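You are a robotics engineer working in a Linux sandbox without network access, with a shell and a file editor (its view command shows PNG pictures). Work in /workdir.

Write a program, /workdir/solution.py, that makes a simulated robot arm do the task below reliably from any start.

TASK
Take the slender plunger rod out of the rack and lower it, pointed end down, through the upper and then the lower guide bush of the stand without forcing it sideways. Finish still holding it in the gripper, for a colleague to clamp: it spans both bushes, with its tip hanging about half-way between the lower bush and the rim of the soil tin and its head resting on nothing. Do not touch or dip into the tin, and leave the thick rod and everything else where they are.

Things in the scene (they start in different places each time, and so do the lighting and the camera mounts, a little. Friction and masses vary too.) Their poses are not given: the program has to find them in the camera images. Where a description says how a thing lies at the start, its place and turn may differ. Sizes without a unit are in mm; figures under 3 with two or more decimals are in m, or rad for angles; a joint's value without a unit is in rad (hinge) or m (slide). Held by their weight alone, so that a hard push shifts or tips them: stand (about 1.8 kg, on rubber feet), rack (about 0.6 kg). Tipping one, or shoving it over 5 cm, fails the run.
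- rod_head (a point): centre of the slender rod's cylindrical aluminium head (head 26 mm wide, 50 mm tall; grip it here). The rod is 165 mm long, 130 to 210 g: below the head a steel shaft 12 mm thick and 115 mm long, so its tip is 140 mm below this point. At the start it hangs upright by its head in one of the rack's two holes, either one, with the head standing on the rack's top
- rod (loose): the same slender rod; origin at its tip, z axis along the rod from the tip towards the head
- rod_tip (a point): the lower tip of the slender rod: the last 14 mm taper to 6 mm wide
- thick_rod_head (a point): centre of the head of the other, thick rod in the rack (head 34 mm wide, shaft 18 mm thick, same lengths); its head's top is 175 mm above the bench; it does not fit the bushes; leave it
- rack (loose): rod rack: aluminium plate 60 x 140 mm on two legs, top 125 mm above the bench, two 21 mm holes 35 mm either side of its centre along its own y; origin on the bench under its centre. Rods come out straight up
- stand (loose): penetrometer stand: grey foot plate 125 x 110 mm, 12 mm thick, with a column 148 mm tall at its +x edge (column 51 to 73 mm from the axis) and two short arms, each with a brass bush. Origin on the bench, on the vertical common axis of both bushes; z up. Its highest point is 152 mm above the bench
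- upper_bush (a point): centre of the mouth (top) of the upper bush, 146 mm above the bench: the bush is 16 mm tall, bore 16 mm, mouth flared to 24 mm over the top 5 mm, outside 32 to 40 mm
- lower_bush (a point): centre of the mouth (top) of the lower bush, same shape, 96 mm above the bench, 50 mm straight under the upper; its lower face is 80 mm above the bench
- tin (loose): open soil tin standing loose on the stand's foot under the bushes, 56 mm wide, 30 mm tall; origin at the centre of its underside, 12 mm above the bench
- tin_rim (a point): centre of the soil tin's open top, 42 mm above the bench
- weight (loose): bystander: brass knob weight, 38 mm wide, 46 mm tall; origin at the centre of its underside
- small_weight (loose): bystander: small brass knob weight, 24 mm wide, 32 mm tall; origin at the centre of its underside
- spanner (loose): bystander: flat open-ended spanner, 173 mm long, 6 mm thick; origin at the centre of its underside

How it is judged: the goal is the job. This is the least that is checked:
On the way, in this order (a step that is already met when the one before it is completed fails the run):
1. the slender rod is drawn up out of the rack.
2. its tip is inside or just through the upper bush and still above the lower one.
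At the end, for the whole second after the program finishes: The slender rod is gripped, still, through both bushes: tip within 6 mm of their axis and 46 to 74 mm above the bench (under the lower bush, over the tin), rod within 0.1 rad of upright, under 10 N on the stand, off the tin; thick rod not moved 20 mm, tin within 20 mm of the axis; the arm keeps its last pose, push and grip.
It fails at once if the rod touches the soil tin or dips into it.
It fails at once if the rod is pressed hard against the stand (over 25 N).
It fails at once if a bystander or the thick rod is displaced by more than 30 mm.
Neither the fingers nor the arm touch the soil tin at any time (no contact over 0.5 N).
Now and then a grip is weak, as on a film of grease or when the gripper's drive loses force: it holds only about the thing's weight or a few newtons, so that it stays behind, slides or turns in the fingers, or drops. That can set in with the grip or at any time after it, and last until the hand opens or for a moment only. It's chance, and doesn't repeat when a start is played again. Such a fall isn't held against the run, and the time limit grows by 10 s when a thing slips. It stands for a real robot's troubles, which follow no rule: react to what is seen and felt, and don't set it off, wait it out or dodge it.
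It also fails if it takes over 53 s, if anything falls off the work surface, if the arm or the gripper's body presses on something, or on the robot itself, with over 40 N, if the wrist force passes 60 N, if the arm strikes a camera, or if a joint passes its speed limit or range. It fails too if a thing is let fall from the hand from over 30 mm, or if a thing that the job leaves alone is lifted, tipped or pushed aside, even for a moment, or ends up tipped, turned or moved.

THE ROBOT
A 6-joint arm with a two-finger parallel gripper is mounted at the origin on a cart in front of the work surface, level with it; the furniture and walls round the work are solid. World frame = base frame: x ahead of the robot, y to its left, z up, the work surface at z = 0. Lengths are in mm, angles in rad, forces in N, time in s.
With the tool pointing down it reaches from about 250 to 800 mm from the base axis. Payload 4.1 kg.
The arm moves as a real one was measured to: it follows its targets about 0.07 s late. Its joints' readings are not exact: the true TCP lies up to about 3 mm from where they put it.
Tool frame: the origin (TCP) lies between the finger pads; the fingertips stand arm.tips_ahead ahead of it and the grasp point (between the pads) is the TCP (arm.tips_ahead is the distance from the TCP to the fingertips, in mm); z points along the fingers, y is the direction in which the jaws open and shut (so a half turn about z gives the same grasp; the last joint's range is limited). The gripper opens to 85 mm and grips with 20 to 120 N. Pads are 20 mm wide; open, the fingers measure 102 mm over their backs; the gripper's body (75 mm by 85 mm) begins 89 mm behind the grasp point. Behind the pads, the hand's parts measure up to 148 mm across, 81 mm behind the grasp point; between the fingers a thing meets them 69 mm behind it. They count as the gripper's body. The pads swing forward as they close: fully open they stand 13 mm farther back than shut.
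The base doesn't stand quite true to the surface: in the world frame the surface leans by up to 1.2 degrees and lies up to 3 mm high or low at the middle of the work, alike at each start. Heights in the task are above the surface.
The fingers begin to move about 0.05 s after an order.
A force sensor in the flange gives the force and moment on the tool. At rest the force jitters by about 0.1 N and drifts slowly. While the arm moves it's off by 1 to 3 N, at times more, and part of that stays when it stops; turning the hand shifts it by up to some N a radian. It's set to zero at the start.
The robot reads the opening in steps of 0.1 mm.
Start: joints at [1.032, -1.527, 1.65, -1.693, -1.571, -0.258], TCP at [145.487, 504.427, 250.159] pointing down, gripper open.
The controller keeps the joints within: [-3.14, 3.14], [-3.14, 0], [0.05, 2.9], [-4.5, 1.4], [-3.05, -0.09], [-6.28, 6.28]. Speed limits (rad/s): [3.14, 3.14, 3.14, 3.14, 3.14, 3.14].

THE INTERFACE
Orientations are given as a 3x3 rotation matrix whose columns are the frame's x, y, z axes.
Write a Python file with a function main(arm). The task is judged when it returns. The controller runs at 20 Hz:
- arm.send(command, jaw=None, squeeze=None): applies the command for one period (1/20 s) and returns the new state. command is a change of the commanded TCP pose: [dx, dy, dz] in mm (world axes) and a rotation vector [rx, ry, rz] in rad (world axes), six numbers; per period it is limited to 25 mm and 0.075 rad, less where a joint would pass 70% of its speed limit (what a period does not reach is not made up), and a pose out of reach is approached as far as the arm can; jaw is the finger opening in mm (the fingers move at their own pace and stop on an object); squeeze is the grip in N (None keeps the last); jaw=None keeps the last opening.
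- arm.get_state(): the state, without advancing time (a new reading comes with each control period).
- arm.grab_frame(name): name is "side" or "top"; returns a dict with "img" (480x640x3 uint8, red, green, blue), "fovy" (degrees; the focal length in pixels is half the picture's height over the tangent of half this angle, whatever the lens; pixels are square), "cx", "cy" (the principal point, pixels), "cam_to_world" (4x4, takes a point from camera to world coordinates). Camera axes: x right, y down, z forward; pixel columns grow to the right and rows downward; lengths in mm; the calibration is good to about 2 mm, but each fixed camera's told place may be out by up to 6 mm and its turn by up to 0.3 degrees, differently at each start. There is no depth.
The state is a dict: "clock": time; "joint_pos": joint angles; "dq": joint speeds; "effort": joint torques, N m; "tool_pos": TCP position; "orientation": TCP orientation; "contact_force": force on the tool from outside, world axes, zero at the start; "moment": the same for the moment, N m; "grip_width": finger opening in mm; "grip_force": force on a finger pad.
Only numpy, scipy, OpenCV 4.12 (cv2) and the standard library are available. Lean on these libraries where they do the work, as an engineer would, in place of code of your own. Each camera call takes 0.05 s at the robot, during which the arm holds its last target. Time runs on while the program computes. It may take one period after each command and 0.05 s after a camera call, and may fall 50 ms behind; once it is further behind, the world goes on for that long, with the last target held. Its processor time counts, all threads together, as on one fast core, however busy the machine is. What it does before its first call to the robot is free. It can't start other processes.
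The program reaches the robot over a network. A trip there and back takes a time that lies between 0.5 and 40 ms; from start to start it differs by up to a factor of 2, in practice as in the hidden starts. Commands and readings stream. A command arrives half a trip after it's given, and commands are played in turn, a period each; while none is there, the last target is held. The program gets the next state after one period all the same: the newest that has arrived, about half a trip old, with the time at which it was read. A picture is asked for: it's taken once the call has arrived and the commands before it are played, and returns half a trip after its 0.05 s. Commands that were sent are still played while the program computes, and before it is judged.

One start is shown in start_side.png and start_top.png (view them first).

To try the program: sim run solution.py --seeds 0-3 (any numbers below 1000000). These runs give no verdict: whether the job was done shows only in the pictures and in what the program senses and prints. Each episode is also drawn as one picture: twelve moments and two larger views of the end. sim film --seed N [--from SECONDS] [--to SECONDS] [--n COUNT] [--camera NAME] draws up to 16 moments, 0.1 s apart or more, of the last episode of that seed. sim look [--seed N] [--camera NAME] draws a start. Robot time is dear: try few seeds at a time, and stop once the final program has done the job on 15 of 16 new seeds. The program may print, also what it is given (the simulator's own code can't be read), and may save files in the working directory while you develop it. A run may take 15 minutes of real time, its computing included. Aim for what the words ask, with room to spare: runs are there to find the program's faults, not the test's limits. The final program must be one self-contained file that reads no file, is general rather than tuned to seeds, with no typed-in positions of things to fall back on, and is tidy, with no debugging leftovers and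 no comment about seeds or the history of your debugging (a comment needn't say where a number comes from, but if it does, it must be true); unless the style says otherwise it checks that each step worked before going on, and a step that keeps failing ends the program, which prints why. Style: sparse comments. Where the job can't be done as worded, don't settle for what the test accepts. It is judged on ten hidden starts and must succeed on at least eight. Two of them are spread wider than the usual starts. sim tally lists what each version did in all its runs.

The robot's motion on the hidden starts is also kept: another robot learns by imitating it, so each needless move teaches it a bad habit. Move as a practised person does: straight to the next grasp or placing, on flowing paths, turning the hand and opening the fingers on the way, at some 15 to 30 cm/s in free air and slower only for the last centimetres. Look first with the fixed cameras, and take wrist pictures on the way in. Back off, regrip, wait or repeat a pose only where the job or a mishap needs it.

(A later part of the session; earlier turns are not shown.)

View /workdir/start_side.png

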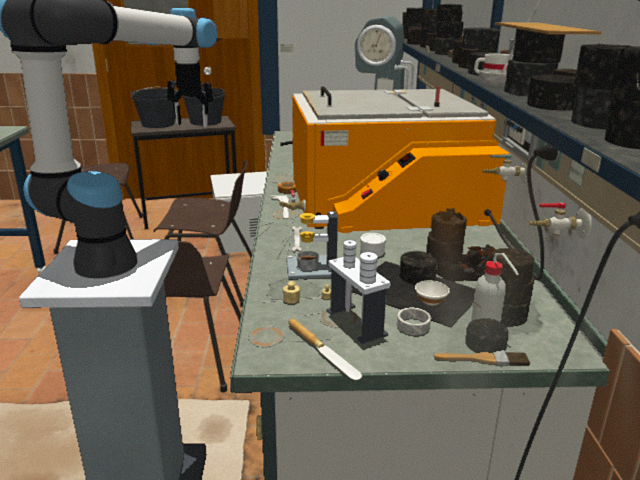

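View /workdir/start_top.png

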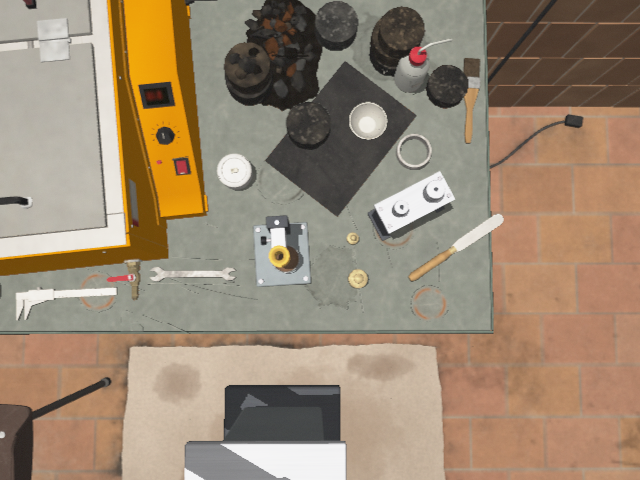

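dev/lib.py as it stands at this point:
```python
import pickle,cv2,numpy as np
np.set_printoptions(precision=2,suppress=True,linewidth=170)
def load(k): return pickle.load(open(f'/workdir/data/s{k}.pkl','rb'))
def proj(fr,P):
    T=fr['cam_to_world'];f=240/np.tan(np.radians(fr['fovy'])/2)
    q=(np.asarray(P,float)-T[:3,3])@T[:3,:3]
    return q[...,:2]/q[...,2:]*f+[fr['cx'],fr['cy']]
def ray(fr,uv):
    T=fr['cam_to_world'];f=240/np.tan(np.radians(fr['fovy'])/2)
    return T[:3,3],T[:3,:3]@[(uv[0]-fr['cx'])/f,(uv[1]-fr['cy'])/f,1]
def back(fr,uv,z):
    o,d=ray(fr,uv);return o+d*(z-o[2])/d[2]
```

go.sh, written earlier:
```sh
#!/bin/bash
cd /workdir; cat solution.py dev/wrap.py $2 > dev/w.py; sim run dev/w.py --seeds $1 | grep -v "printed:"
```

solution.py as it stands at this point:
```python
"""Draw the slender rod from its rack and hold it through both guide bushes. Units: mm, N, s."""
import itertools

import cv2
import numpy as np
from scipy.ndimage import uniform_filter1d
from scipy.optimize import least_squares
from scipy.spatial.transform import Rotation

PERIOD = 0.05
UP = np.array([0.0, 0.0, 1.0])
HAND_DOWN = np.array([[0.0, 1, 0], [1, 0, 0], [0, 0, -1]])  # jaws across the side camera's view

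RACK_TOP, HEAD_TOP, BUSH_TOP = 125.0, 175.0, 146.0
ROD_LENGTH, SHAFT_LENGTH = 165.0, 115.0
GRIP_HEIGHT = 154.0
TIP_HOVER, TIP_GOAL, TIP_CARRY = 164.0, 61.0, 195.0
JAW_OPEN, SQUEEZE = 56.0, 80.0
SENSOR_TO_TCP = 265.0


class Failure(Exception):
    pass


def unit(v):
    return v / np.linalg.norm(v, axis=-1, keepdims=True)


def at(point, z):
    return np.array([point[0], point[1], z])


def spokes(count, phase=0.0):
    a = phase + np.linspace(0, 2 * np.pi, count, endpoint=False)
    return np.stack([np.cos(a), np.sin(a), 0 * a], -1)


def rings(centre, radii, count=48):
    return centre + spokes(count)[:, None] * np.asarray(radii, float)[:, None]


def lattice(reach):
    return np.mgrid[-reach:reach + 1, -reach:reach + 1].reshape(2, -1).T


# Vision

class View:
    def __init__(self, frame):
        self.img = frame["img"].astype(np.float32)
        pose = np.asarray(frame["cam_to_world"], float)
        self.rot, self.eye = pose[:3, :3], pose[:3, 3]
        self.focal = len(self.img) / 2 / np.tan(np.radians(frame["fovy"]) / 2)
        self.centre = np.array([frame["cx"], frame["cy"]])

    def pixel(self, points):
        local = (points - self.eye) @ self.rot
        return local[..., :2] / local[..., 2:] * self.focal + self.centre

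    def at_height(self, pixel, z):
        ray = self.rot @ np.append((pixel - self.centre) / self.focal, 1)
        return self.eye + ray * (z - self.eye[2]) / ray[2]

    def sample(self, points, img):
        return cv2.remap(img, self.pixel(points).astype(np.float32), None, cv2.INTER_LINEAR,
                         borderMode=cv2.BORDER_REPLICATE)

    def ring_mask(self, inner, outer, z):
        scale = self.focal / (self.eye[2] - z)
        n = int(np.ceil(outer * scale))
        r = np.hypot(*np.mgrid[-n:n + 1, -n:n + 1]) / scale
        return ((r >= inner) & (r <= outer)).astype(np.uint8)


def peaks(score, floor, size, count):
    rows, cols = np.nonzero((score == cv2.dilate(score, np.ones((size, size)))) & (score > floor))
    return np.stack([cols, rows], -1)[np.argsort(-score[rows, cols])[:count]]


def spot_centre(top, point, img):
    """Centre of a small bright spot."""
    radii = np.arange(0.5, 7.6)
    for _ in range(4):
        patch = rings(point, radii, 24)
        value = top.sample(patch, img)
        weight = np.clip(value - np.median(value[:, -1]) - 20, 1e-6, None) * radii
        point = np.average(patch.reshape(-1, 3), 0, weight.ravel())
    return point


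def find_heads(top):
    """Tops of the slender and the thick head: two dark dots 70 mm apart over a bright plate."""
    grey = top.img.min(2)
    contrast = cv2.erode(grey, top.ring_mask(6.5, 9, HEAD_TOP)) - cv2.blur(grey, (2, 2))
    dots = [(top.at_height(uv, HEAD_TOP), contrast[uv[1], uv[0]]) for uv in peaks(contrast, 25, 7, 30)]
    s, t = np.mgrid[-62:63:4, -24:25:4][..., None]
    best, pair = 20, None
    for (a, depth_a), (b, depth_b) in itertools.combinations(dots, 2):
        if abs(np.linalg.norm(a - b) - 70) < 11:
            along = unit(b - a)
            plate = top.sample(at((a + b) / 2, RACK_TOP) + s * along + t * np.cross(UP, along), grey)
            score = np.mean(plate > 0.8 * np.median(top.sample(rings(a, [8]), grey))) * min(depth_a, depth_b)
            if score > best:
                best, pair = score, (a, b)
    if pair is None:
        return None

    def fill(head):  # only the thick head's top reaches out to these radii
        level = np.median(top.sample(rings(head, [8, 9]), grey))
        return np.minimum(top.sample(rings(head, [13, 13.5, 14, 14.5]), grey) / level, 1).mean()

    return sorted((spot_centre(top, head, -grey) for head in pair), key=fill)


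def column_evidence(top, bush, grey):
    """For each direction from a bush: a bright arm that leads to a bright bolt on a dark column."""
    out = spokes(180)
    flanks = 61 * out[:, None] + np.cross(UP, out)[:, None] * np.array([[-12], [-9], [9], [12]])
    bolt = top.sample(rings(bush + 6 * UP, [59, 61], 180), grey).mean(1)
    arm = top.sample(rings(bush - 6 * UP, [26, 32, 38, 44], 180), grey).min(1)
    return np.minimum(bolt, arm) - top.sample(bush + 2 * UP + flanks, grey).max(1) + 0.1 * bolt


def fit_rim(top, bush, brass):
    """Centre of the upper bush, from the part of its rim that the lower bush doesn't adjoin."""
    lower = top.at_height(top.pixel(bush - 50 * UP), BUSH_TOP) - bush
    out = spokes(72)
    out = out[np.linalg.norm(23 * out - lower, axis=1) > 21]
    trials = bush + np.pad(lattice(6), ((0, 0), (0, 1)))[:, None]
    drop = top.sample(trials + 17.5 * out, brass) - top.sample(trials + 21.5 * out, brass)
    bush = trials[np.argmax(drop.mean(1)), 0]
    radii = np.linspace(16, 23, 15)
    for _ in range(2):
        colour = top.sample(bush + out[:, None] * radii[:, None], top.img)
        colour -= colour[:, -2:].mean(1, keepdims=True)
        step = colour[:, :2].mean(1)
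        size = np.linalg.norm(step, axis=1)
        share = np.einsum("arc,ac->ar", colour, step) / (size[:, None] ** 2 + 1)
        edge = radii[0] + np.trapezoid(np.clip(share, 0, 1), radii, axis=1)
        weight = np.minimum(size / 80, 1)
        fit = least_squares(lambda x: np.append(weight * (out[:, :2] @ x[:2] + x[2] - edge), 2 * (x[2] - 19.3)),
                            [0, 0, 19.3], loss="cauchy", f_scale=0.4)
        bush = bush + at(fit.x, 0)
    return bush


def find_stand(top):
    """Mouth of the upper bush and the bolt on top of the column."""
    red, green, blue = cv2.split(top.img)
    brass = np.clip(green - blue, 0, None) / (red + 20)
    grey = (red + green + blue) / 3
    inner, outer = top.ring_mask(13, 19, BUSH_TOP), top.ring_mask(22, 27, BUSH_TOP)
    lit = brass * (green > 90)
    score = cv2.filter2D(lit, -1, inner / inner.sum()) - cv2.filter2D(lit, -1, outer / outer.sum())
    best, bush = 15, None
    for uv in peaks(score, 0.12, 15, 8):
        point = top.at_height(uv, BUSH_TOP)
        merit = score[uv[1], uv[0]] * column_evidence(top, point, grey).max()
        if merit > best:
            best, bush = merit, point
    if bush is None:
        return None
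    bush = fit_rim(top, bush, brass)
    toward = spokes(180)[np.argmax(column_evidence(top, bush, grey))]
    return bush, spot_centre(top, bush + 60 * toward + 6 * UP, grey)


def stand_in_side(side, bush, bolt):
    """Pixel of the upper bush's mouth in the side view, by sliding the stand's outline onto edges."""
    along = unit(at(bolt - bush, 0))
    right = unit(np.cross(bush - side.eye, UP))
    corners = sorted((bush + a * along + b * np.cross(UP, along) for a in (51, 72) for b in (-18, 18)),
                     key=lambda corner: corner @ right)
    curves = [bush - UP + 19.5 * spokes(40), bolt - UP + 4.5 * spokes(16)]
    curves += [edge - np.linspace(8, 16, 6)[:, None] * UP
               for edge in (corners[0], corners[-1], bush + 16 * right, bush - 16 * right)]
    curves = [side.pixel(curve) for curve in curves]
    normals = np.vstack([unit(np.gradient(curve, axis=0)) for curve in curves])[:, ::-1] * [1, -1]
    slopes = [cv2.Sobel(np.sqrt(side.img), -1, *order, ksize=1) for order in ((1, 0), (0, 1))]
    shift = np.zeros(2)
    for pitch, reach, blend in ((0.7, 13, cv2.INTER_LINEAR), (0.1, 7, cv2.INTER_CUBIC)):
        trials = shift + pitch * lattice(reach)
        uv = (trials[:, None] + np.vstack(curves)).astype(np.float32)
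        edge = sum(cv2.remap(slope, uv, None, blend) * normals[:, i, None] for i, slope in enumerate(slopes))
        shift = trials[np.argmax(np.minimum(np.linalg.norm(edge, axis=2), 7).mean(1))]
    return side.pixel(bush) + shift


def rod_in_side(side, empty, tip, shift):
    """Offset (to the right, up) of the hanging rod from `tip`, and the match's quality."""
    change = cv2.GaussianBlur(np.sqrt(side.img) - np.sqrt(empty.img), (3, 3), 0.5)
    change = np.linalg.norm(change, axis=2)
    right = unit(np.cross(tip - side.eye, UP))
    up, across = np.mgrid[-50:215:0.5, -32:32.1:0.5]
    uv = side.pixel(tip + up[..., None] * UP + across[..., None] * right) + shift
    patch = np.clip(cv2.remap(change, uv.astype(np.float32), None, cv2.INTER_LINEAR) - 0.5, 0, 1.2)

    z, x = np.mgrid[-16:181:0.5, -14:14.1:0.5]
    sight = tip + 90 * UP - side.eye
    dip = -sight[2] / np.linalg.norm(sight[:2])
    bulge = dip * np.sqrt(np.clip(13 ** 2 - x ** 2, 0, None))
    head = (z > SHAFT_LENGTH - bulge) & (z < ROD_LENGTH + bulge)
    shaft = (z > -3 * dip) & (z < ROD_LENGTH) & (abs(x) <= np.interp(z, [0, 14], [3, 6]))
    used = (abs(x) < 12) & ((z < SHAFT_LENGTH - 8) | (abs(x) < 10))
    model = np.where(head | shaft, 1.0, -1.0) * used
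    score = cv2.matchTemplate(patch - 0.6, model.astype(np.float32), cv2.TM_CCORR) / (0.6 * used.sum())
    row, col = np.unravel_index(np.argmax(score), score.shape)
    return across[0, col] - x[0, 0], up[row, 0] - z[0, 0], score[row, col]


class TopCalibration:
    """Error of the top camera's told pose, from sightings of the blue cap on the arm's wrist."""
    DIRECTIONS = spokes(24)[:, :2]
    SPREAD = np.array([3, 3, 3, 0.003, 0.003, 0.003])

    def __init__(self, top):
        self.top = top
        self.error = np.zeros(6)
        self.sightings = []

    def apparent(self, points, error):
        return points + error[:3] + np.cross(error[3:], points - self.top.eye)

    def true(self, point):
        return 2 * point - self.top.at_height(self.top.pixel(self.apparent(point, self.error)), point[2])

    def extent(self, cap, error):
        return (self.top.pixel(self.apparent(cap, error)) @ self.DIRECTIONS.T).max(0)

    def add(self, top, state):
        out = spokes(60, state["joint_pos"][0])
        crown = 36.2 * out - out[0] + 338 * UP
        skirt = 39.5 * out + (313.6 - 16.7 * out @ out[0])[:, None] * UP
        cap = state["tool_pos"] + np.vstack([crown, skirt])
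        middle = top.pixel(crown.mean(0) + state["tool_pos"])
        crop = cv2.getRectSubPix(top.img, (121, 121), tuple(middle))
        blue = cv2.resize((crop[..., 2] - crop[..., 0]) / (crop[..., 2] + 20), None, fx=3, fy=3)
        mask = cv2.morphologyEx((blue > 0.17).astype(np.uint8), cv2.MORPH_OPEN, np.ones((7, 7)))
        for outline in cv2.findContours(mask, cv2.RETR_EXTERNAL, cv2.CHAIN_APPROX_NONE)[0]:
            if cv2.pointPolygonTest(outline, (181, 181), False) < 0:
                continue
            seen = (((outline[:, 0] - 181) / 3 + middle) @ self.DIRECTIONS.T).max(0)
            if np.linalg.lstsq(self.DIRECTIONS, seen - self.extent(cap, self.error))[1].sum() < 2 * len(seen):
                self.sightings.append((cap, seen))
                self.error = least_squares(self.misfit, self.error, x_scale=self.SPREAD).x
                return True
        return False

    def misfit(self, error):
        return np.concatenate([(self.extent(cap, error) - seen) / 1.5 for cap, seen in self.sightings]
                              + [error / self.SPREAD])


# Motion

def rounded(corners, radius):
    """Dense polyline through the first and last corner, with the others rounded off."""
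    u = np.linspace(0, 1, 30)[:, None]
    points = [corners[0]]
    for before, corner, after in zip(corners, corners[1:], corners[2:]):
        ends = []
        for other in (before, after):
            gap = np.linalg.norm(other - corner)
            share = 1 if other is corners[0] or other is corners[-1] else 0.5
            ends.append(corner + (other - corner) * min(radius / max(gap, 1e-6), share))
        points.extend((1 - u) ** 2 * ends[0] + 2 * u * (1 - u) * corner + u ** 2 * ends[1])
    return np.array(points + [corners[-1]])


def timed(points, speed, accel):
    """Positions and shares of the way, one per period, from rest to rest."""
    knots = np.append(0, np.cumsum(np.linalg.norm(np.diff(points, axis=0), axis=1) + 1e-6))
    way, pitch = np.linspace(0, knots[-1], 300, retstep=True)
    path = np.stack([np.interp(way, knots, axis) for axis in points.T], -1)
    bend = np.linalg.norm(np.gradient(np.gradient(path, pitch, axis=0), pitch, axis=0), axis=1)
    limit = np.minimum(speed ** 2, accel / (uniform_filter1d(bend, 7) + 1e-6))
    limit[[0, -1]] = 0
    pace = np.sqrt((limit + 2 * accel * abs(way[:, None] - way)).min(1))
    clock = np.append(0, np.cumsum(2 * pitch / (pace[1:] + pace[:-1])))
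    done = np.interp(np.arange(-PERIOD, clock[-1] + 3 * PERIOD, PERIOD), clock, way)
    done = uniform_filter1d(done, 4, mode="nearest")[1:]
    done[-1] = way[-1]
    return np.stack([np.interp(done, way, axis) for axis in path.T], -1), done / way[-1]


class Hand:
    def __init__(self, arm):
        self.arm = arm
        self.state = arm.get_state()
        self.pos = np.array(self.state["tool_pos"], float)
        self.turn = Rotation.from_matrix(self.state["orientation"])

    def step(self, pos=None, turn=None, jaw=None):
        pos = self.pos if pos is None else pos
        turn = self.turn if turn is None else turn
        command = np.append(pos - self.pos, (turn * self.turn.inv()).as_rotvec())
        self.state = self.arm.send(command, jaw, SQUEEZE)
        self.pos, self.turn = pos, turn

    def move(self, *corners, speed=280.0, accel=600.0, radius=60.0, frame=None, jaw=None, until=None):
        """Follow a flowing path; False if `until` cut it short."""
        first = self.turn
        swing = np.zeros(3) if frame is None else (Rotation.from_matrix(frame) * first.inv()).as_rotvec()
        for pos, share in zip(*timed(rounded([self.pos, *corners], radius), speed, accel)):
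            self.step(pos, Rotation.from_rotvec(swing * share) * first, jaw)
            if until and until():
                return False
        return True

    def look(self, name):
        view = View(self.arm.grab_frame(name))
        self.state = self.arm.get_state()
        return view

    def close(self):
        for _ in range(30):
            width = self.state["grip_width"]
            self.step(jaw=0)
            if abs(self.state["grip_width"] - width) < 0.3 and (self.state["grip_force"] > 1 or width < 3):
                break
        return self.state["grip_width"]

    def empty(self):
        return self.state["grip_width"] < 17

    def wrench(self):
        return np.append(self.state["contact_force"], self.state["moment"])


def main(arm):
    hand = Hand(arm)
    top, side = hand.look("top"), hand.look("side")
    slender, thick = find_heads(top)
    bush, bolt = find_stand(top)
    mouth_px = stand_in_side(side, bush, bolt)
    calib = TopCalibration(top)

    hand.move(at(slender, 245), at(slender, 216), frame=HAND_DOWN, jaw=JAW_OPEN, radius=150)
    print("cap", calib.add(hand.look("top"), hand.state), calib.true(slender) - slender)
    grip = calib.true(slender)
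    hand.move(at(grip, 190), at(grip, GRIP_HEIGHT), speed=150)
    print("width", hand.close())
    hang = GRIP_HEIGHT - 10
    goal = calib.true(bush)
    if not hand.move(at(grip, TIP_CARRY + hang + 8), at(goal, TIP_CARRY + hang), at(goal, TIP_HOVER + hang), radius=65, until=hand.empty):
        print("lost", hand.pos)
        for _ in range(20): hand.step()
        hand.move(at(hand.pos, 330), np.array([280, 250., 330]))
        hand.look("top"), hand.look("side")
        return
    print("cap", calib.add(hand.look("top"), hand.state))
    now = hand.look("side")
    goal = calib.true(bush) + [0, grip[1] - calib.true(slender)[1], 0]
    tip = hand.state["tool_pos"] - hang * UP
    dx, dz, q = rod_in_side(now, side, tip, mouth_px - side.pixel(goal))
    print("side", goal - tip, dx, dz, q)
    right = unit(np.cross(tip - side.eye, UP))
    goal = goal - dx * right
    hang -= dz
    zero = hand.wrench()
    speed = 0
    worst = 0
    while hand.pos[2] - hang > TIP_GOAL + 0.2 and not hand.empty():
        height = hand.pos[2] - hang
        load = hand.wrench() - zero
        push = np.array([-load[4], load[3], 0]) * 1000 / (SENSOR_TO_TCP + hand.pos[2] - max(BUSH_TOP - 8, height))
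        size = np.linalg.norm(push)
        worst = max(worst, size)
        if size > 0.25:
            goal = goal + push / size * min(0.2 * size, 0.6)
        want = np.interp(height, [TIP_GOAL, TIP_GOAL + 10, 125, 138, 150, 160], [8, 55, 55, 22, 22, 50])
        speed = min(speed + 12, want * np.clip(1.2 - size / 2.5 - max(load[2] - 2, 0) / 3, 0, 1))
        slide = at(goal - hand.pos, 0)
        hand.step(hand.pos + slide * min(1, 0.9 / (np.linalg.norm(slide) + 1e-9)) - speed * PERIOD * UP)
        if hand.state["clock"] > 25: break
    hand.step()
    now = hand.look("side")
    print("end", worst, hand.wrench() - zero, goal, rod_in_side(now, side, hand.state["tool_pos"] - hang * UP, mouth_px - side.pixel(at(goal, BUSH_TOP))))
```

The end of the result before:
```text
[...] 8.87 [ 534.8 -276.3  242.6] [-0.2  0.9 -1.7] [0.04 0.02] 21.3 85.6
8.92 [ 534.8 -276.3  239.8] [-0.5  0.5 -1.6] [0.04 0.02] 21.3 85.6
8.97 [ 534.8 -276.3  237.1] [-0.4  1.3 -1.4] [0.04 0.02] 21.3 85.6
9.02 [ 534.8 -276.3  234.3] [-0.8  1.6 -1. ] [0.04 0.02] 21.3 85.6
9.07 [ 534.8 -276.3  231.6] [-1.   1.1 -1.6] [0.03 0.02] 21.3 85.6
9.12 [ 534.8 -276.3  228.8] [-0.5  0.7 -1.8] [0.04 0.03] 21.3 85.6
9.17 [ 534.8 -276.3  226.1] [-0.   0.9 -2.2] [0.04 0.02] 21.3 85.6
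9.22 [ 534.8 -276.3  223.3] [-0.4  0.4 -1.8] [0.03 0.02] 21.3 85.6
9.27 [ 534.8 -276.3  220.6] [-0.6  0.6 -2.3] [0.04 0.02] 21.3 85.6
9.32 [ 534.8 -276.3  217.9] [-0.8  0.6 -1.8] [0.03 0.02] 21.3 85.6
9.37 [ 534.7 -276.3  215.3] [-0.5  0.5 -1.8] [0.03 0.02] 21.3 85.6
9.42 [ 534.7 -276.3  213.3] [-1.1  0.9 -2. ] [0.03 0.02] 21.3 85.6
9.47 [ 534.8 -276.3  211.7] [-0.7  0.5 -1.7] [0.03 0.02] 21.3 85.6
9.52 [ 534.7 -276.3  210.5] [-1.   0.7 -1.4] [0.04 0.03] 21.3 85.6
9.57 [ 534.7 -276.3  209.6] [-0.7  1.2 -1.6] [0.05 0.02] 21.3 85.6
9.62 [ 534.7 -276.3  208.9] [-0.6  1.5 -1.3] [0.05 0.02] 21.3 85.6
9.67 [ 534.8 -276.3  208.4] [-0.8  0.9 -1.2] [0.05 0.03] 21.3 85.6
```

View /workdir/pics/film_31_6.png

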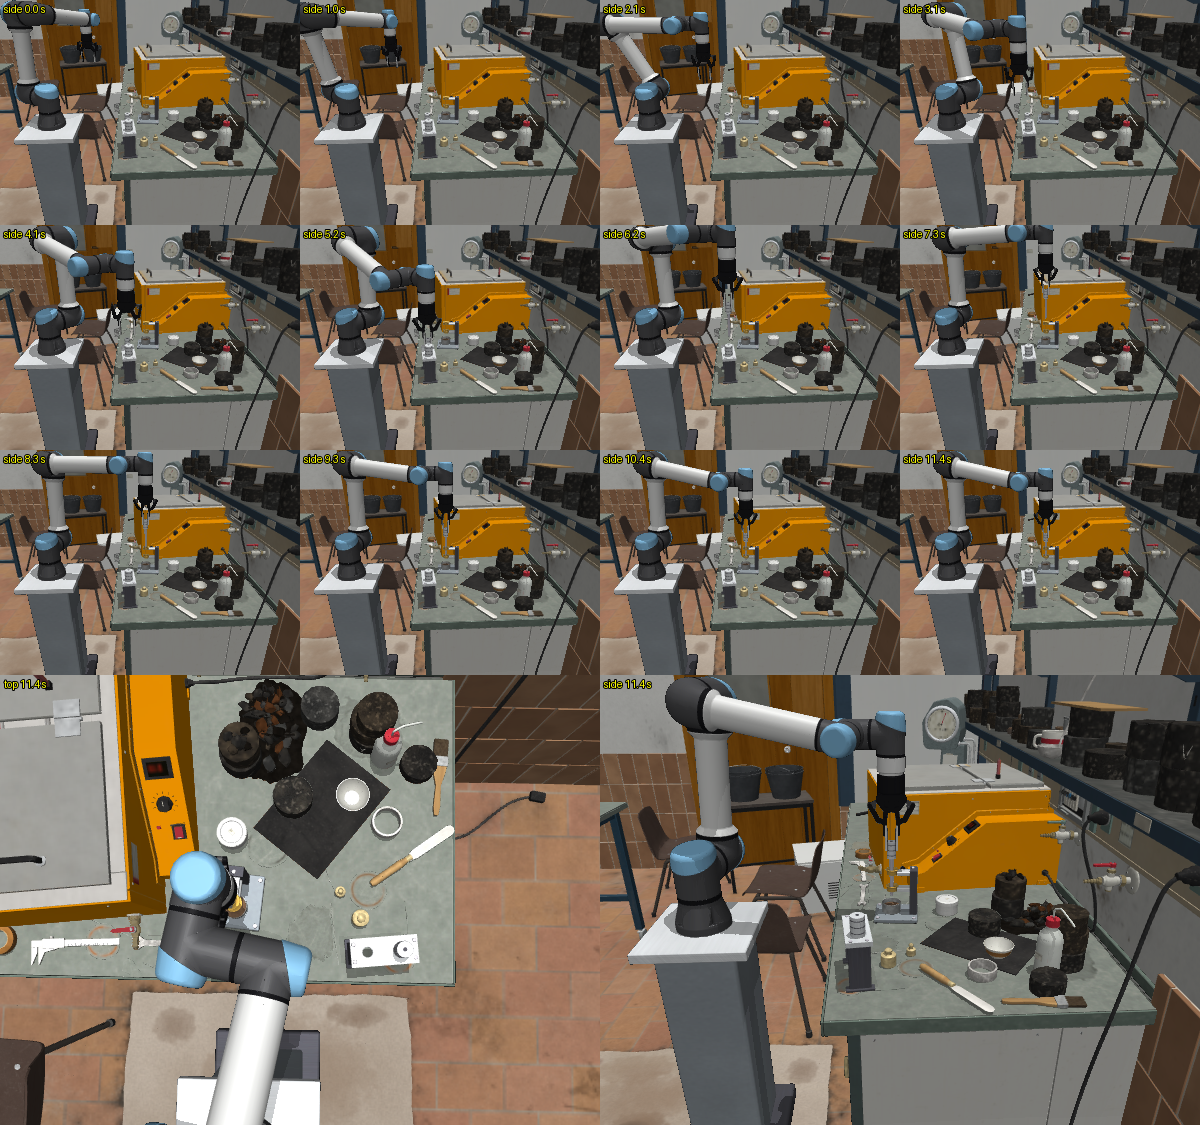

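```bash
cd /workdir; cat > dev/t4.py <<'E'
import sys,glob;sys.path.insert(0,'dev');sys.path.insert(0,'.')
from lib import *
from solution import *
rows=[]
for f in sorted(glob.glob('data/r00[0-5]*')):
    log,pics=pickle.load(open(f,'rb'));top,side=View(pics[0][1]),View(pics[1][1])
    bush,bolt=find_stand(top);m=stand_in_side(side,bush,bolt)
    for n,fr,st in pics[4:6]:
        now=View(fr);tip=st['tool_pos']-144*UP;sh=m-side.pixel(at(tip,146))
        dx,dz,q=rod_in_side(now,side,tip,sh);right=unit(np.cross(tip-side.eye,UP))
        up,ac=np.mgrid[250:-40:-1/3,-21:21:1/3];uv=(side.pixel(tip+up[...,None]*UP+ac[...,None]*right)+sh).astype(np.float32)
        im=cv2.remap(fr['img'],uv,None,cv2.INTER_CUBIC)[...,::-1].copy()
        for z,w in((0,3),(14,6),(60,6),(115,13),(165,13)):
            for s in(-1,1):cv2.circle(im,(int((21+dx+s*w)*3),int((250-z-dz)*3)),2,(0,0,255),-1)
        rows.append(im)
cv2.imwrite('pics/z.png',np.hstack(rows))
E
python3 dev/t4.py
```

View /workdir/pics/z.png

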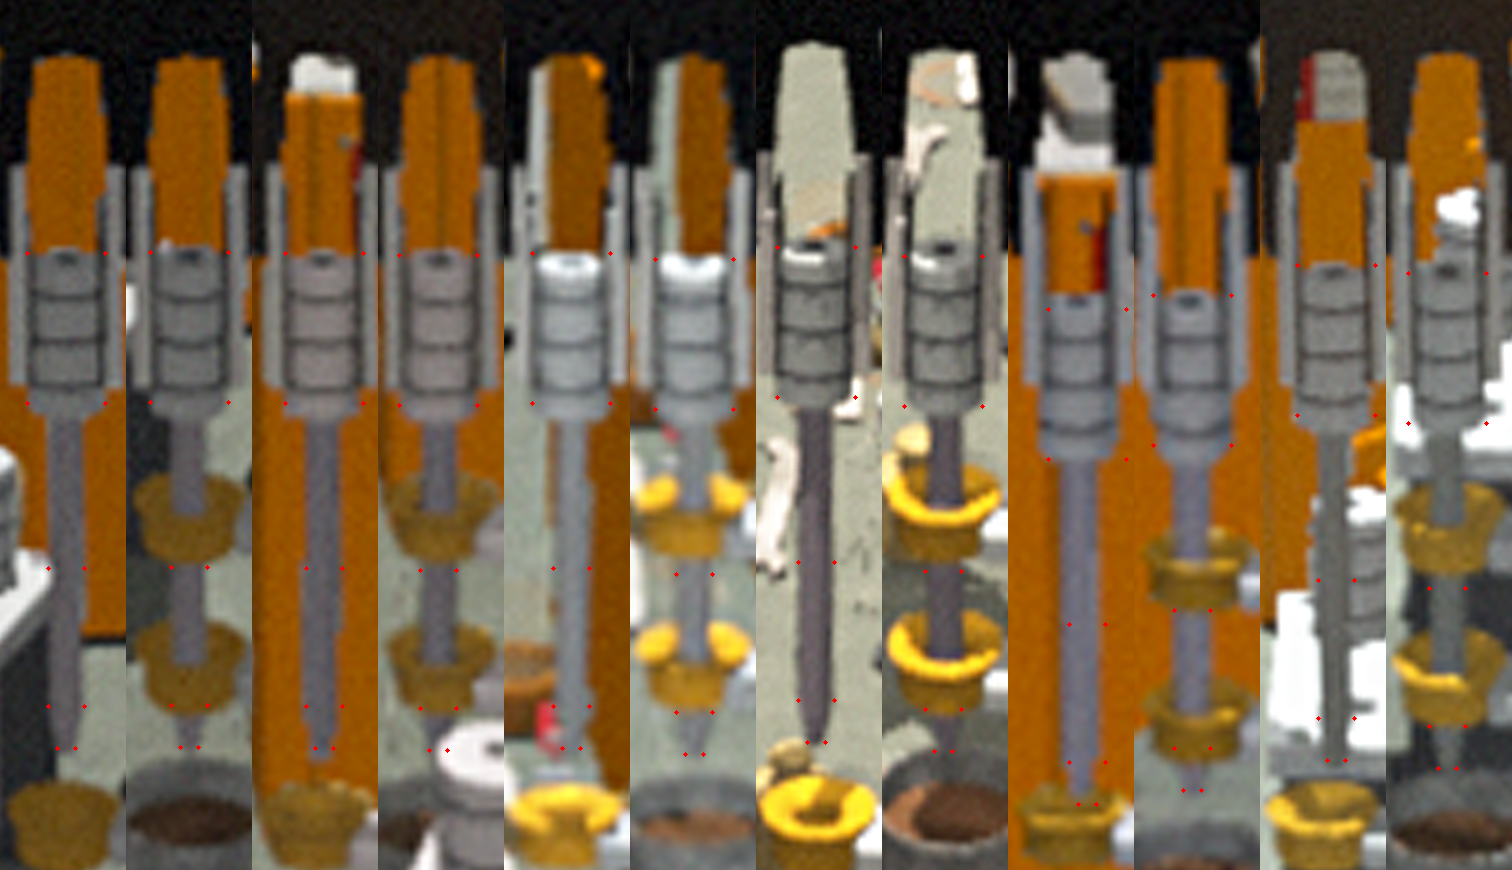

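```bash
cd /workdir; python3 - <<'E'
s=open('solution.py').read()
i=s.index('def rod_in_side');j=s.index('class TopCal')
s=s[:i]+'''def rod_in_side(side, tip, shift):
    """Offset (to the right, up) of the hanging rod from `tip`, and the match's quality."""
    right = unit(np.cross(tip - side.eye, UP))
    up, across = np.mgrid[-50:200:0.5, -28:28.1:0.5]
    uv = side.pixel(tip + up[..., None] * UP + across[..., None] * right) + shift
    patch = cv2.remap(np.sqrt(side.img), uv.astype(np.float32), None, cv2.INTER_CUBIC)

    def slope(axis, blur):
        return np.linalg.norm(np.gradient(cv2.blur(patch, blur), axis=axis), axis=2)

    grey = cv2.blur(patch.mean(2), (5, 1))
    groove = np.minimum(np.roll(grey, 7, 0), np.roll(grey, -7, 0)) - grey

    z, x = np.mgrid[-8:176:0.5, -12:12.1:0.5]
    sight = tip + 140 * UP - side.eye
    bulge = -sight[2] / np.linalg.norm(sight[:2]) * np.sqrt(13 ** 2 - x ** 2)
    shaft = (z > 15) & (z < 105)
    sides = 1.0 * (shaft & (abs(abs(x) - 6) < 0.6))
    ends = ((abs(z - ROD_LENGTH - bulge) < 0.8) & (abs(x) < 10)
            | (abs(z - SHAFT_LENGTH + bulge) < 0.8) & (abs(x) > 7) | (abs(z + 0.5) < 0.8) & (abs(x) < 3))
    grooves = (abs(abs(abs(z + bulge - 140) - 7.5) - 7.5) < 0.6) & (abs(x) < 9)
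    plain = shaft & (abs(x) < 3)

    def mean_on(feature, mask):
        return cv2.matchTemplate(feature, (mask / mask.sum()).astype(np.float32), cv2.TM_CCORR)

    upright, level = np.tanh(slope(1, (1, 9)) / 0.6), np.tanh(slope(0, (5, 1)) / 0.6)
    score = (2 * (mean_on(upright, sides) - mean_on(upright, plain)) + mean_on(level, ends)
             + mean_on(np.tanh(groove), grooves))
    row, col = np.unravel_index(np.argmax(score), score.shape)
    global DBG; DBG=score
    return across[0, col] - x[0, 0], up[row, 0] - z[0, 0], score[row, col]


'''+s[j:]
open('solution.py','w').write(s)
s=open('dev/t4.py').read()
s=s.replace("dx,dz,q=rod_in_side(now,side,tip,sh);","import time,solution as S;t=time.time();dx,dz,q=rod_in_side(now,tip,sh);t=time.time()-t;p=S.DBG.max(1);i=p.argmax();p[max(i-12,0):i+12]=0;p2=S.DBG.max(0);i=p2.argmax();p2[max(i-6,0):i+6]=0;print(f,dx,dz,round(q,2),'2nd z',p.max().round(2),'2nd x',p2.max().round(2),'none',rod_in_side(side,tip,sh)[2].round(2),round(t,3));")
open('dev/t4.py','w').write(s)
E
python3 dev/t4.py
```

View /workdir/pics/z.png

```text
data/r000_190.pkl 1.0 -0.5 3.13 2nd z 2.1 2nd x 1.46 none 0.86 0.024
data/r000_190.pkl -0.5 0.0 2.39 2nd z 1.63 2nd x 1.24 none 0.85 0.021
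data/r001_121.pkl 2.0 -1.5 3.16 2nd z 2.4 2nd x 1.78 none 0.87 0.019
data/r001_121.pkl -0.5 -1.5 2.47 2nd z 1.61 2nd x 1.44 none 0.67 0.018
data/r002_609.pkl 2.0 -2.0 2.6 2nd z 2.01 2nd x 1.68 none 1.06 0.017
data/r002_609.pkl 0.0 -2.0 2.22 2nd z 1.61 2nd x 1.47 none 0.66 0.017
data/r003_481.pkl -2.0 3.0 2.96 2nd z 2.18 2nd x 1.49 none 0.91 0.017
data/r003_481.pkl -0.5 2.0 2.18 2nd z 1.93 2nd x 1.21 none 0.9 0.017
data/r004_242.pkl 3.0 -15.5 3.24 2nd z 2.45 2nd x 1.72 none 0.81 0.018
data/r004_242.pkl -1.5 -15.0 2.63 2nd z 1.77 2nd x 1.64 none 0.49 0.018
data/r005_847.pkl 3.5 -5.5 2.9 2nd z 2.09 2nd x 1.56 none 1.2 0.018
data/r005_847.pkl -1.0 -5.0 2.13 2nd z 1.96 2nd x 1.14 none 0.91 0.018
```

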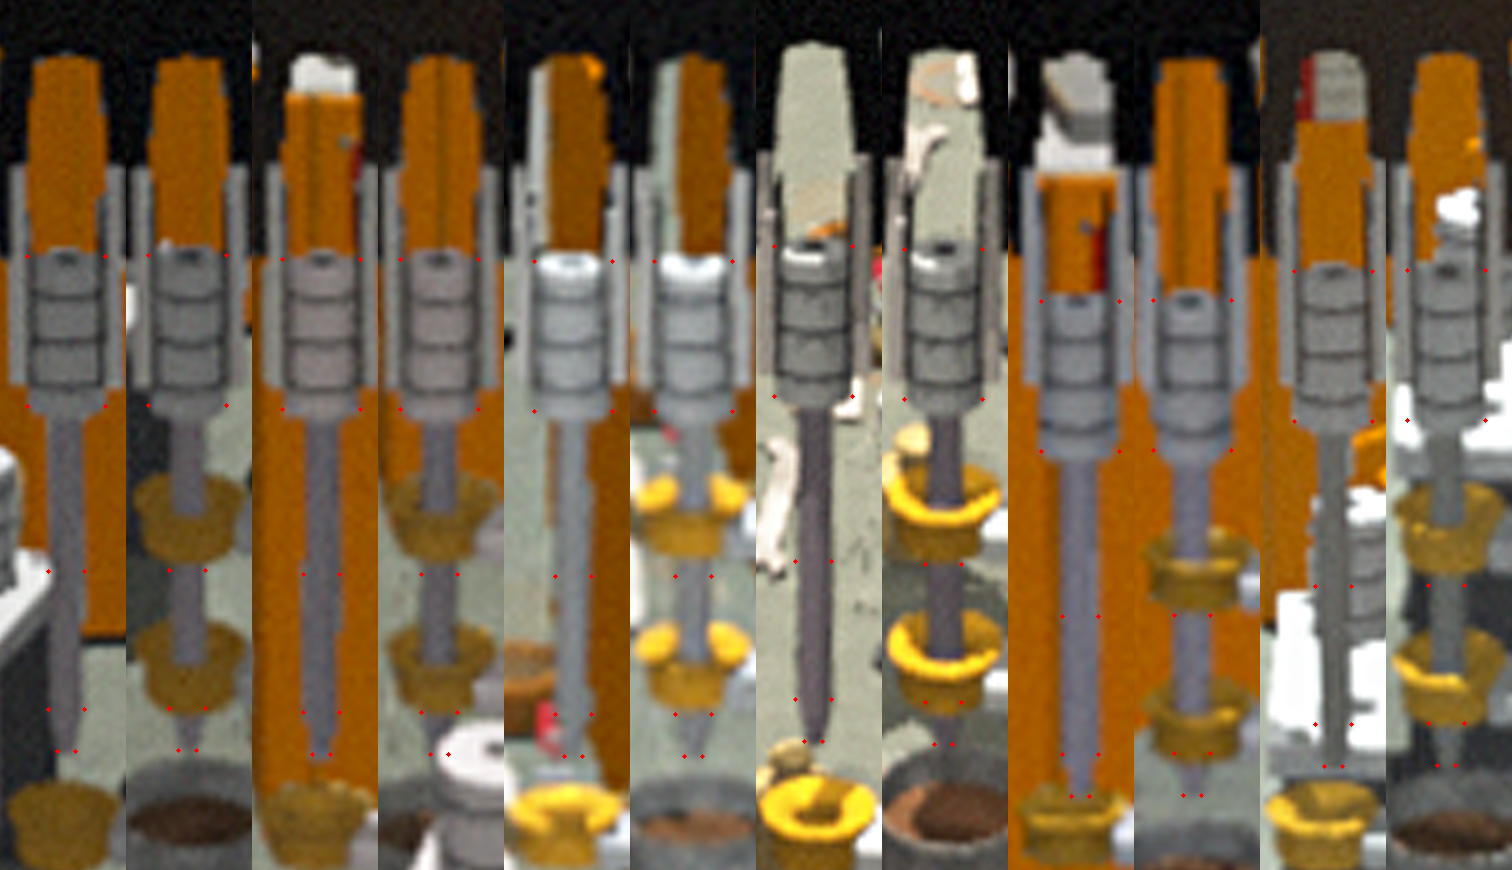

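```bash
cd /workdir; python3 - <<'E'
s=open('solution.py').read()
s=s.replace("    global DBG; DBG=score\n","")
s=s.replace('''    row, col = np.unravel_index(np.argmax(score), score.shape)
    return across[0, col] - x[0, 0], up[row, 0] - z[0, 0], score[row, col]
''','''    rise = up[:len(score), :1] - z[0, 0]
    row, col = np.unravel_index(np.argmax(score - 0.01 * abs(rise)), score.shape)
    if score[row, col] < 1.5:
        return None
    return (across[0, col] - x[0, 0]) * right + rise[row, 0] * UP
''').replace('''"""Offset (to the right, up) of the hanging rod from `tip`, and the match's quality."""''','''"""Offset of the hanging rod from `tip`, across the line of sight, by its edges and grooves."""''')
s=s.replace("crown = 36.2 * out - out[0] + 338 * UP","crown = 36.2 * out - 2.3 * out[0] + 338 * UP").replace("skirt = 39.5 * out + (313.6","skirt = 39.5 * out - 1.3 * out[0] + (313.6")
i=s.index('RACK_TOP, HEAD_TOP');j=s.index('def unit')
s=s[:i]+'''RACK_TOP, HEAD_TOP, BUSH_TOP = 125.0, 175.0, 146.0
ROD_LENGTH, SHAFT_LENGTH = 165.0, 115.0
GRIP_TO_TIP = 141.0
TIP_CARRY, TIP_HOVER, TIP_CHECK, TIP_GOAL = 198.0, 170.0, 82.0, 61.0
MAX_SLIDE = 35.0  # the head has left the pads by then
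JAW_OPEN, SQUEEZE, SQUEEZE_HARD = 56.0, 60.0, 120.0
SENSOR_TO_TCP = 265.0


class Failure(Exception):
    pass


class Slip(Exception):
    pass


'''+s[j:]
i=s.index('class Hand')
s=s[:i]+'''class Hand:
    def __init__(self, arm):
        self.arm = arm
        self.state = arm.get_state()
        self.pos = np.array(self.state["tool_pos"], float)
        self.turn = Rotation.from_matrix(self.state["orientation"])
        self.stride = np.zeros(3)
        self.squeeze = SQUEEZE
        self.held_width = None
        self.slipped = False

    def step(self, pos=None, turn=None, jaw=None):
        pos = self.pos if pos is None else pos
        turn = self.turn if turn is None else turn
        self.stride = pos - self.pos
        command = np.append(self.stride, (turn * self.turn.inv()).as_rotvec())
        self.state = self.arm.send(command, jaw, self.squeeze)
        self.pos, self.turn = pos, turn
        if self.held_width is not None and (not self.firm() or self.width_changed()):
            self.slipped, self.squeeze = True, SQUEEZE_HARD

    def move(self, *corners, speed=280.0, accel=600.0, radius=55.0, frame=None, jaw=None, until=None):
        """Follow a flowing path; False if `until` cut it short."""
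        first, force = self.turn, self.wrench()[:3]
        swing = np.zeros(3) if frame is None else (Rotation.from_matrix(frame) * first.inv()).as_rotvec()
        for pos, share in zip(*timed(rounded([self.pos, *corners], radius), speed, accel)):
            self.step(pos, Rotation.from_rotvec(swing * share) * first, jaw)
            if np.linalg.norm(self.wrench()[:3] - force) > 20:
                self.step(self.state["tool_pos"] - self.stride)
                raise Failure("ran into something on the way")
            if until and until():
                self.brake()
                return False
        return True

    def brake(self):
        stride = self.stride
        for share in np.linspace(1, 0, int(np.linalg.norm(stride) / 3.5) + 2)[1:]:
            self.step(self.pos + share * stride)

    def feel_down(self, axis, heights, speeds, until):
        """Lower the TCP to heights[0], giving way to sideways contact; False if it stops short.

        The sideways force is read from the wrist moment, which is far less noisy. `axis` is updated."""
        zero, speed, stalled = self.wrench(), -self.stride[2] / PERIOD, 0
        while self.pos[2] > heights[0] + 1e-3:
            load = self.wrench() - zero
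            push = np.array([-load[4], load[3], 0]) * 1000 / (SENSOR_TO_TCP + 0.8 * GRIP_TO_TIP)
            size = np.linalg.norm(push)
            if size > 0.3:
                axis += push * min(0.2, 0.6 / size)
            ease = np.clip(1.2 - size / 2.5 - max(load[2] - 2, 0) / 2, 0, 1)
            speed = min(speed + 15, ease * np.interp(self.pos[2], heights, speeds))
            stalled = stalled + 1 if ease < 0.2 else 0
            slide = at(axis - self.pos, 0)
            target = self.pos + slide / max(1, np.linalg.norm(slide) / 0.8)
            target[2] = max(heights[0], target[2] - speed * PERIOD)
            if load[2] > 5:
                target[2] = max(target[2], self.state["tool_pos"][2] + 0.1)
            self.step(target)
            if until(load) or stalled > 20 or self.state["clock"] > 60:
                return False
        return True

    def look(self, name):
        view = View(self.arm.grab_frame(name))
        self.state = self.arm.get_state()
        return view

    def close(self):
        for _ in range(30):
            width = self.state["grip_width"]
            self.step(jaw=0)
            if abs(self.state["grip_width"] - width) < 0.3 and (self.state["grip_force"] > 1 or width < 3):
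                break
        self.held_width = self.state["grip_width"]
        return self.held_width

    def release(self, jaw):
        self.held_width, self.slipped, self.squeeze = None, False, SQUEEZE
        for _ in range(15):
            self.step(jaw=jaw)
            if self.state["grip_width"] > jaw - 6:
                break

    def empty(self):
        return self.state["grip_width"] < 15

    def firm(self):
        return self.state["grip_force"] > 0.7 * SQUEEZE and not self.empty()

    def width_changed(self):
        return abs(self.state["grip_width"] - self.held_width) > 0.7

    def trust_grip(self):
        self.held_width, self.slipped = self.state["grip_width"], False

    def wrench(self):
        return np.append(self.state["contact_force"], self.state["moment"])


# The job

class Job:
    def __init__(self, arm):
        self.hand = Hand(arm)
        for _ in range(3):
            self.top = self.hand.look("top")
            heads, stand = find_heads(self.top), find_stand(self.top)
            if heads and stand:
                break
        else:
            raise Failure("can't find the rack and the stand")
        self.head, self.bush = heads[0], stand[0]
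        self.mouth_pixel = stand_in_side(self.hand.look("side"), *stand)
        self.calibration = TopCalibration(self.top)
        self.hole = self.axis = None
        self.hang = GRIP_TO_TIP

    def calibrate(self):
        return any(self.calibration.add(self.hand.look("top"), self.hand.state) for _ in range(3))

    def over(self, place):
        return place is not None and np.linalg.norm(at(self.hand.pos - place, 0)) < 1.5

    def approach_rack(self):
        self.hand.move(at(self.head, HEAD_TOP + 70), at(self.head, HEAD_TOP + 41),
                       frame=HAND_DOWN, jaw=JAW_OPEN, radius=150)
        if not self.calibrate():
            raise Failure("can't see the wrist from the top camera")
        self.hole = self.calibration.true(self.head)

    def grip(self, place, rest):
        """Grip the head of the rod where it stands on a surface at height `rest`."""
        hand = self.hand
        height = rest - SHAFT_LENGTH + GRIP_TO_TIP
        hand.move(at(place, (hand.pos[2] + height) / 2), at(place, height), speed=150, jaw=JAW_OPEN)
        self.hang = GRIP_TO_TIP
        width = hand.close()
        print("width", width)
        if width > 28:
            hand.release(JAW_OPEN)
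            raise Failure("that is not the slender rod's head")
        if hand.empty():
            raise Slip("nothing between the fingers")

    def bush_axis(self):
        """Where the TCP must be; the rod sits as far along the pads as the grip was off."""
        return self.calibration.true(self.bush) + [0, self.hole[1] - self.calibration.true(self.head)[1], 0]

    def carry(self):
        hand, axis = self.hand, self.bush_axis()
        high = TIP_CARRY + self.hang
        if not hand.move(at(self.hole, high + 5), at(axis, high - 5), at(axis, TIP_HOVER + self.hang),
                         until=lambda: hand.empty() or (hand.slipped and self.over(self.hole))):
            raise Slip("the rod slipped on its way out of the rack")
        self.calibrate()
        self.axis = self.bush_axis()

    def rod_offset(self):
        """Where the side camera sees the tip, from where it would be if it hung on self.axis."""
        for _ in range(3):
            side = self.hand.look("side")
            tip = self.hand.state["tool_pos"] - self.hang * UP
            offset = rod_in_side(side, tip, self.mouth_pixel - side.pixel(at(self.axis, BUSH_TOP)))
            print("side", self.axis - tip, offset)
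            if offset is not None:
                return offset
        raise Slip("can't see the rod in the hand")

    def align(self):
        offset = self.rod_offset()
        self.hang -= offset[2]
        self.axis -= at(offset, 0)
        if not self.hand.firm() or self.hang > GRIP_TO_TIP + 16:
            raise Slip("the grip is too poor for threading")
        self.hand.trust_grip()

    def lower(self, tips, speeds):
        hand = self.hand
        return hand.feel_down(self.axis, np.add(tips, self.hang), speeds, lambda load: hand.slipped)

    def thread(self):
        """Through both bushes, to just above the final depth."""
        for sidestep in (0, 0, 8, -16, 0):
            self.align()
            self.axis[1] += sidestep  # the side camera can't tell an error along y
            if self.lower([TIP_CHECK, 92, 125, 138, 150, 160], [25, 55, 55, 22, 22, 55]) and self.settle():
                return
            print("stopped in the bushes: drawing the rod back")
            self.withdraw()
        raise Failure("the rod won't go through the bushes")

    def settle(self):
        """Look for an unfelt slide, lower to the final depth and check the result."""
        hand = self.hand
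        slide = -self.rod_offset()[2]
        if abs(slide) > 8:
            return False
        if not self.lower([TIP_GOAL, TIP_GOAL + 10], [8, 40]):
            return False
        hand.step()
        return abs(self.rod_offset()[2]) < 6 and hand.firm() and not hand.slipped

    def withdraw(self):
        hand = self.hand
        self.axis = at(hand.pos, BUSH_TOP)
        if hand.empty() or not hand.move(at(self.axis, TIP_HOVER + self.hang + 10), speed=150, accel=400,
                                         until=hand.empty):
            raise Slip("the rod fell into the bushes")

    def put_back(self):
        """Stand the rod in its hole again, so that it can be gripped afresh."""
        hand = self.hand
        seated = RACK_TOP - SHAFT_LENGTH + GRIP_TO_TIP
        if not self.over(self.hole):
            high = TIP_CARRY + max(self.hang, GRIP_TO_TIP + 10)
            if not hand.move(at(hand.pos, high), at(self.hole, high), at(self.hole, high - 45), accel=400,
                             radius=30, until=hand.empty):
                return
        heights = seated + np.array([1, MAX_SLIDE, MAX_SLIDE + 20, 85, 100, 155, 165])
        hand.feel_down(self.hole, heights, [14, 14, 110, 110, 35, 35, 80], lambda load: load[2] > 3.5 or hand.empty())
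        self.hole = at(hand.pos, HEAD_TOP)
        if hand.pos[2] > seated + MAX_SLIDE + 3 and not hand.empty():
            raise Failure("the rod won't go back into the rack")

    def run(self):
        hand = self.hand
        self.approach_rack()
        for _ in range(5):
            try:
                self.grip(self.hole, RACK_TOP)
                self.carry()
                self.thread()
                return
            except Slip as slip:
                print(slip, hand.state["clock"], hand.pos)
                if not hand.empty():
                    self.put_back()
                if not self.over(self.hole):
                    hand.move(at(hand.pos, 350), np.array([250, 300., 350]))
                    hand.look("top"), hand.look("side")
                    raise Failure("dropped")
                hand.release(40)
        raise Failure("the rod keeps slipping")


def main(arm):
    try:
        Job(arm).run()
        print("done: the rod is held through both bushes")
    except Failure as failure:
        print("gave up:", failure)
'''
open('solution.py','w').write(s)
E
dev/go.sh 8-15 | grep -v drawn
```

```text
seed 8: ran (12.98 s, 0.05 s of it while the program computed)
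  peaks (forces smoothed over 0.04 s; joint_speed as a share of its limit): {'wrist_N': 3.83, 'joint_speed': 0.3}
    width 22.968
    side [ -1.07  -0.54 -23.84] [ 0.   0.  -2.5]
    side [ 0.13 -0.04 63.93] [0. 0. 1.]
    side [ 0.1  -0.04 85.13] [0. 0. 0.]
    done: the rod is held through both bushes
    log r008_196 grip [22.97 45.57] [23.66 60.08]
seed 9: ran (11.49 s, 0.05 s of it while the program computed)
  peaks (forces smoothed over 0.04 s; joint_speed as a share of its limit): {'wrist_N': 5.06, 'joint_speed': 0.27}
    width 23.316
    side [  0.71   0.13 -23.74] [-1.5  0.1  0. ]
    side [ 0.13 -0.11 64.17] [0. 0. 1.]
    side [ 0.07 -0.1  85.23] [0. 0. 0.]
    done: the rod is held through both bushes
    log r009_368 grip [23.32 59.11] [23.32 59.28]
seed 10: ran (12.82 s, 0.05 s of it while the program computed)
  peaks (forces smoothed over 0.04 s; joint_speed as a share of its limit): {'wrist_N': 3.69, 'joint_speed': 0.28}
    width 23.084
    side [ -1.38   0.44 -23.82] [ 1.   -0.08 -3.  ]
    side [ 0.13 -0.02 64.04] [ 0.5  -0.04  0.5 ]
    side [ 0.09 -0.04 85.16] [0. 0. 0.]
    done: the rod is held through both bushes
    log r006_143 grip [23.08 59.61] [23.08 59.86]
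seed 11: ran (12.11 s, 0.05 s of it while the program computed)
  peaks (forces smoothed over 0.04 s; joint_speed as a share of its limit): {'wrist_N': 4.23, 'joint_speed': 0.29}
    width 23.084
    side [  0.2    0.01 -23.82] [ 1.    0.02 -1.  ]
    side [ 0.16 -0.03 64.11] [-1.   -0.02  0.5 ]
    side [ 0.12 -0.01 85.18] [-0.5  -0.01 -0.5 ]
    done: the rod is held through both bushes
    log r007_148 grip [23.08 59.28] [23.08 59.51]
seed 12: ran (11.41 s)
  peaks (forces smoothed over 0.04 s; joint_speed as a share of its limit): {'wrist_N': 4.69, 'joint_speed': 0.26}
    width 23.316
    side [  1.6    0.13 -23.69] [0.  0.  0.5]
    side [ 0.12 -0.09 64.02] [ 0.5  -0.04  0.5 ]
    side [ 0.08 -0.06 85.25] [ 0.5  -0.04  0.  ]
    done: the rod is held through both bushes
    log r010_77 grip [23.32 59.24] [23.32 59.9 ]
seed 13: ran (11.55 s, 0.05 s of it while the program computed)
  peaks (forces smoothed over 0.04 s; joint_speed as a share of its limit): {'wrist_N': 5.02, 'joint_speed': 0.29}
    width 23.2
    side [  0.96   0.31 -23.85] [1. 0. 1.]
    side [ 0.06 -0.09 63.71] [0. 0. 1.]
    side [ 0.05 -0.08 85.16] [0. 0. 0.]
    done: the rod is held through both bushes
    log r011_790 grip [23.2  59.16] [23.2  59.49]
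seed 14: ran (11.83 s, 0.05 s of it while the program computed)
  peaks (forces smoothed over 0.04 s; joint_speed as a share of its limit): {'wrist_N': 4.39, 'joint_speed': 0.25}
    width 23.2
    side [  0.01   0.15 -23.7 ] [0. 0. 1.]
    side [ 0.11 -0.09 64.04] [0. 0. 2.]
    side [ 0.08 -0.07 85.26] [ 0.5  -0.03  0.5 ]
    done: the rod is held through both bushes
    log r012_611 grip [23.2  59.46] [23.2  59.79]
seed 15: ran (12.08 s, 0.05 s of it while the program computed)
  peaks (forces smoothed over 0.04 s; joint_speed as a share of its limit): {'wrist_N': 5.06, 'joint_speed': 0.29}
    width 23.084
    side [  0.07  -0.3  -23.83] [-1.   -0.05 -2.  ]
    side [ 0.13 -0.06 63.7 ] [0.5  0.02 2.  ]
    side [ 0.1  -0.05 85.14] [0.5  0.02 0.5 ]
    done: the rod is held through both bushes
    log r013_781 grip [23.08 59.33] [23.08 59.58]
8 run
```

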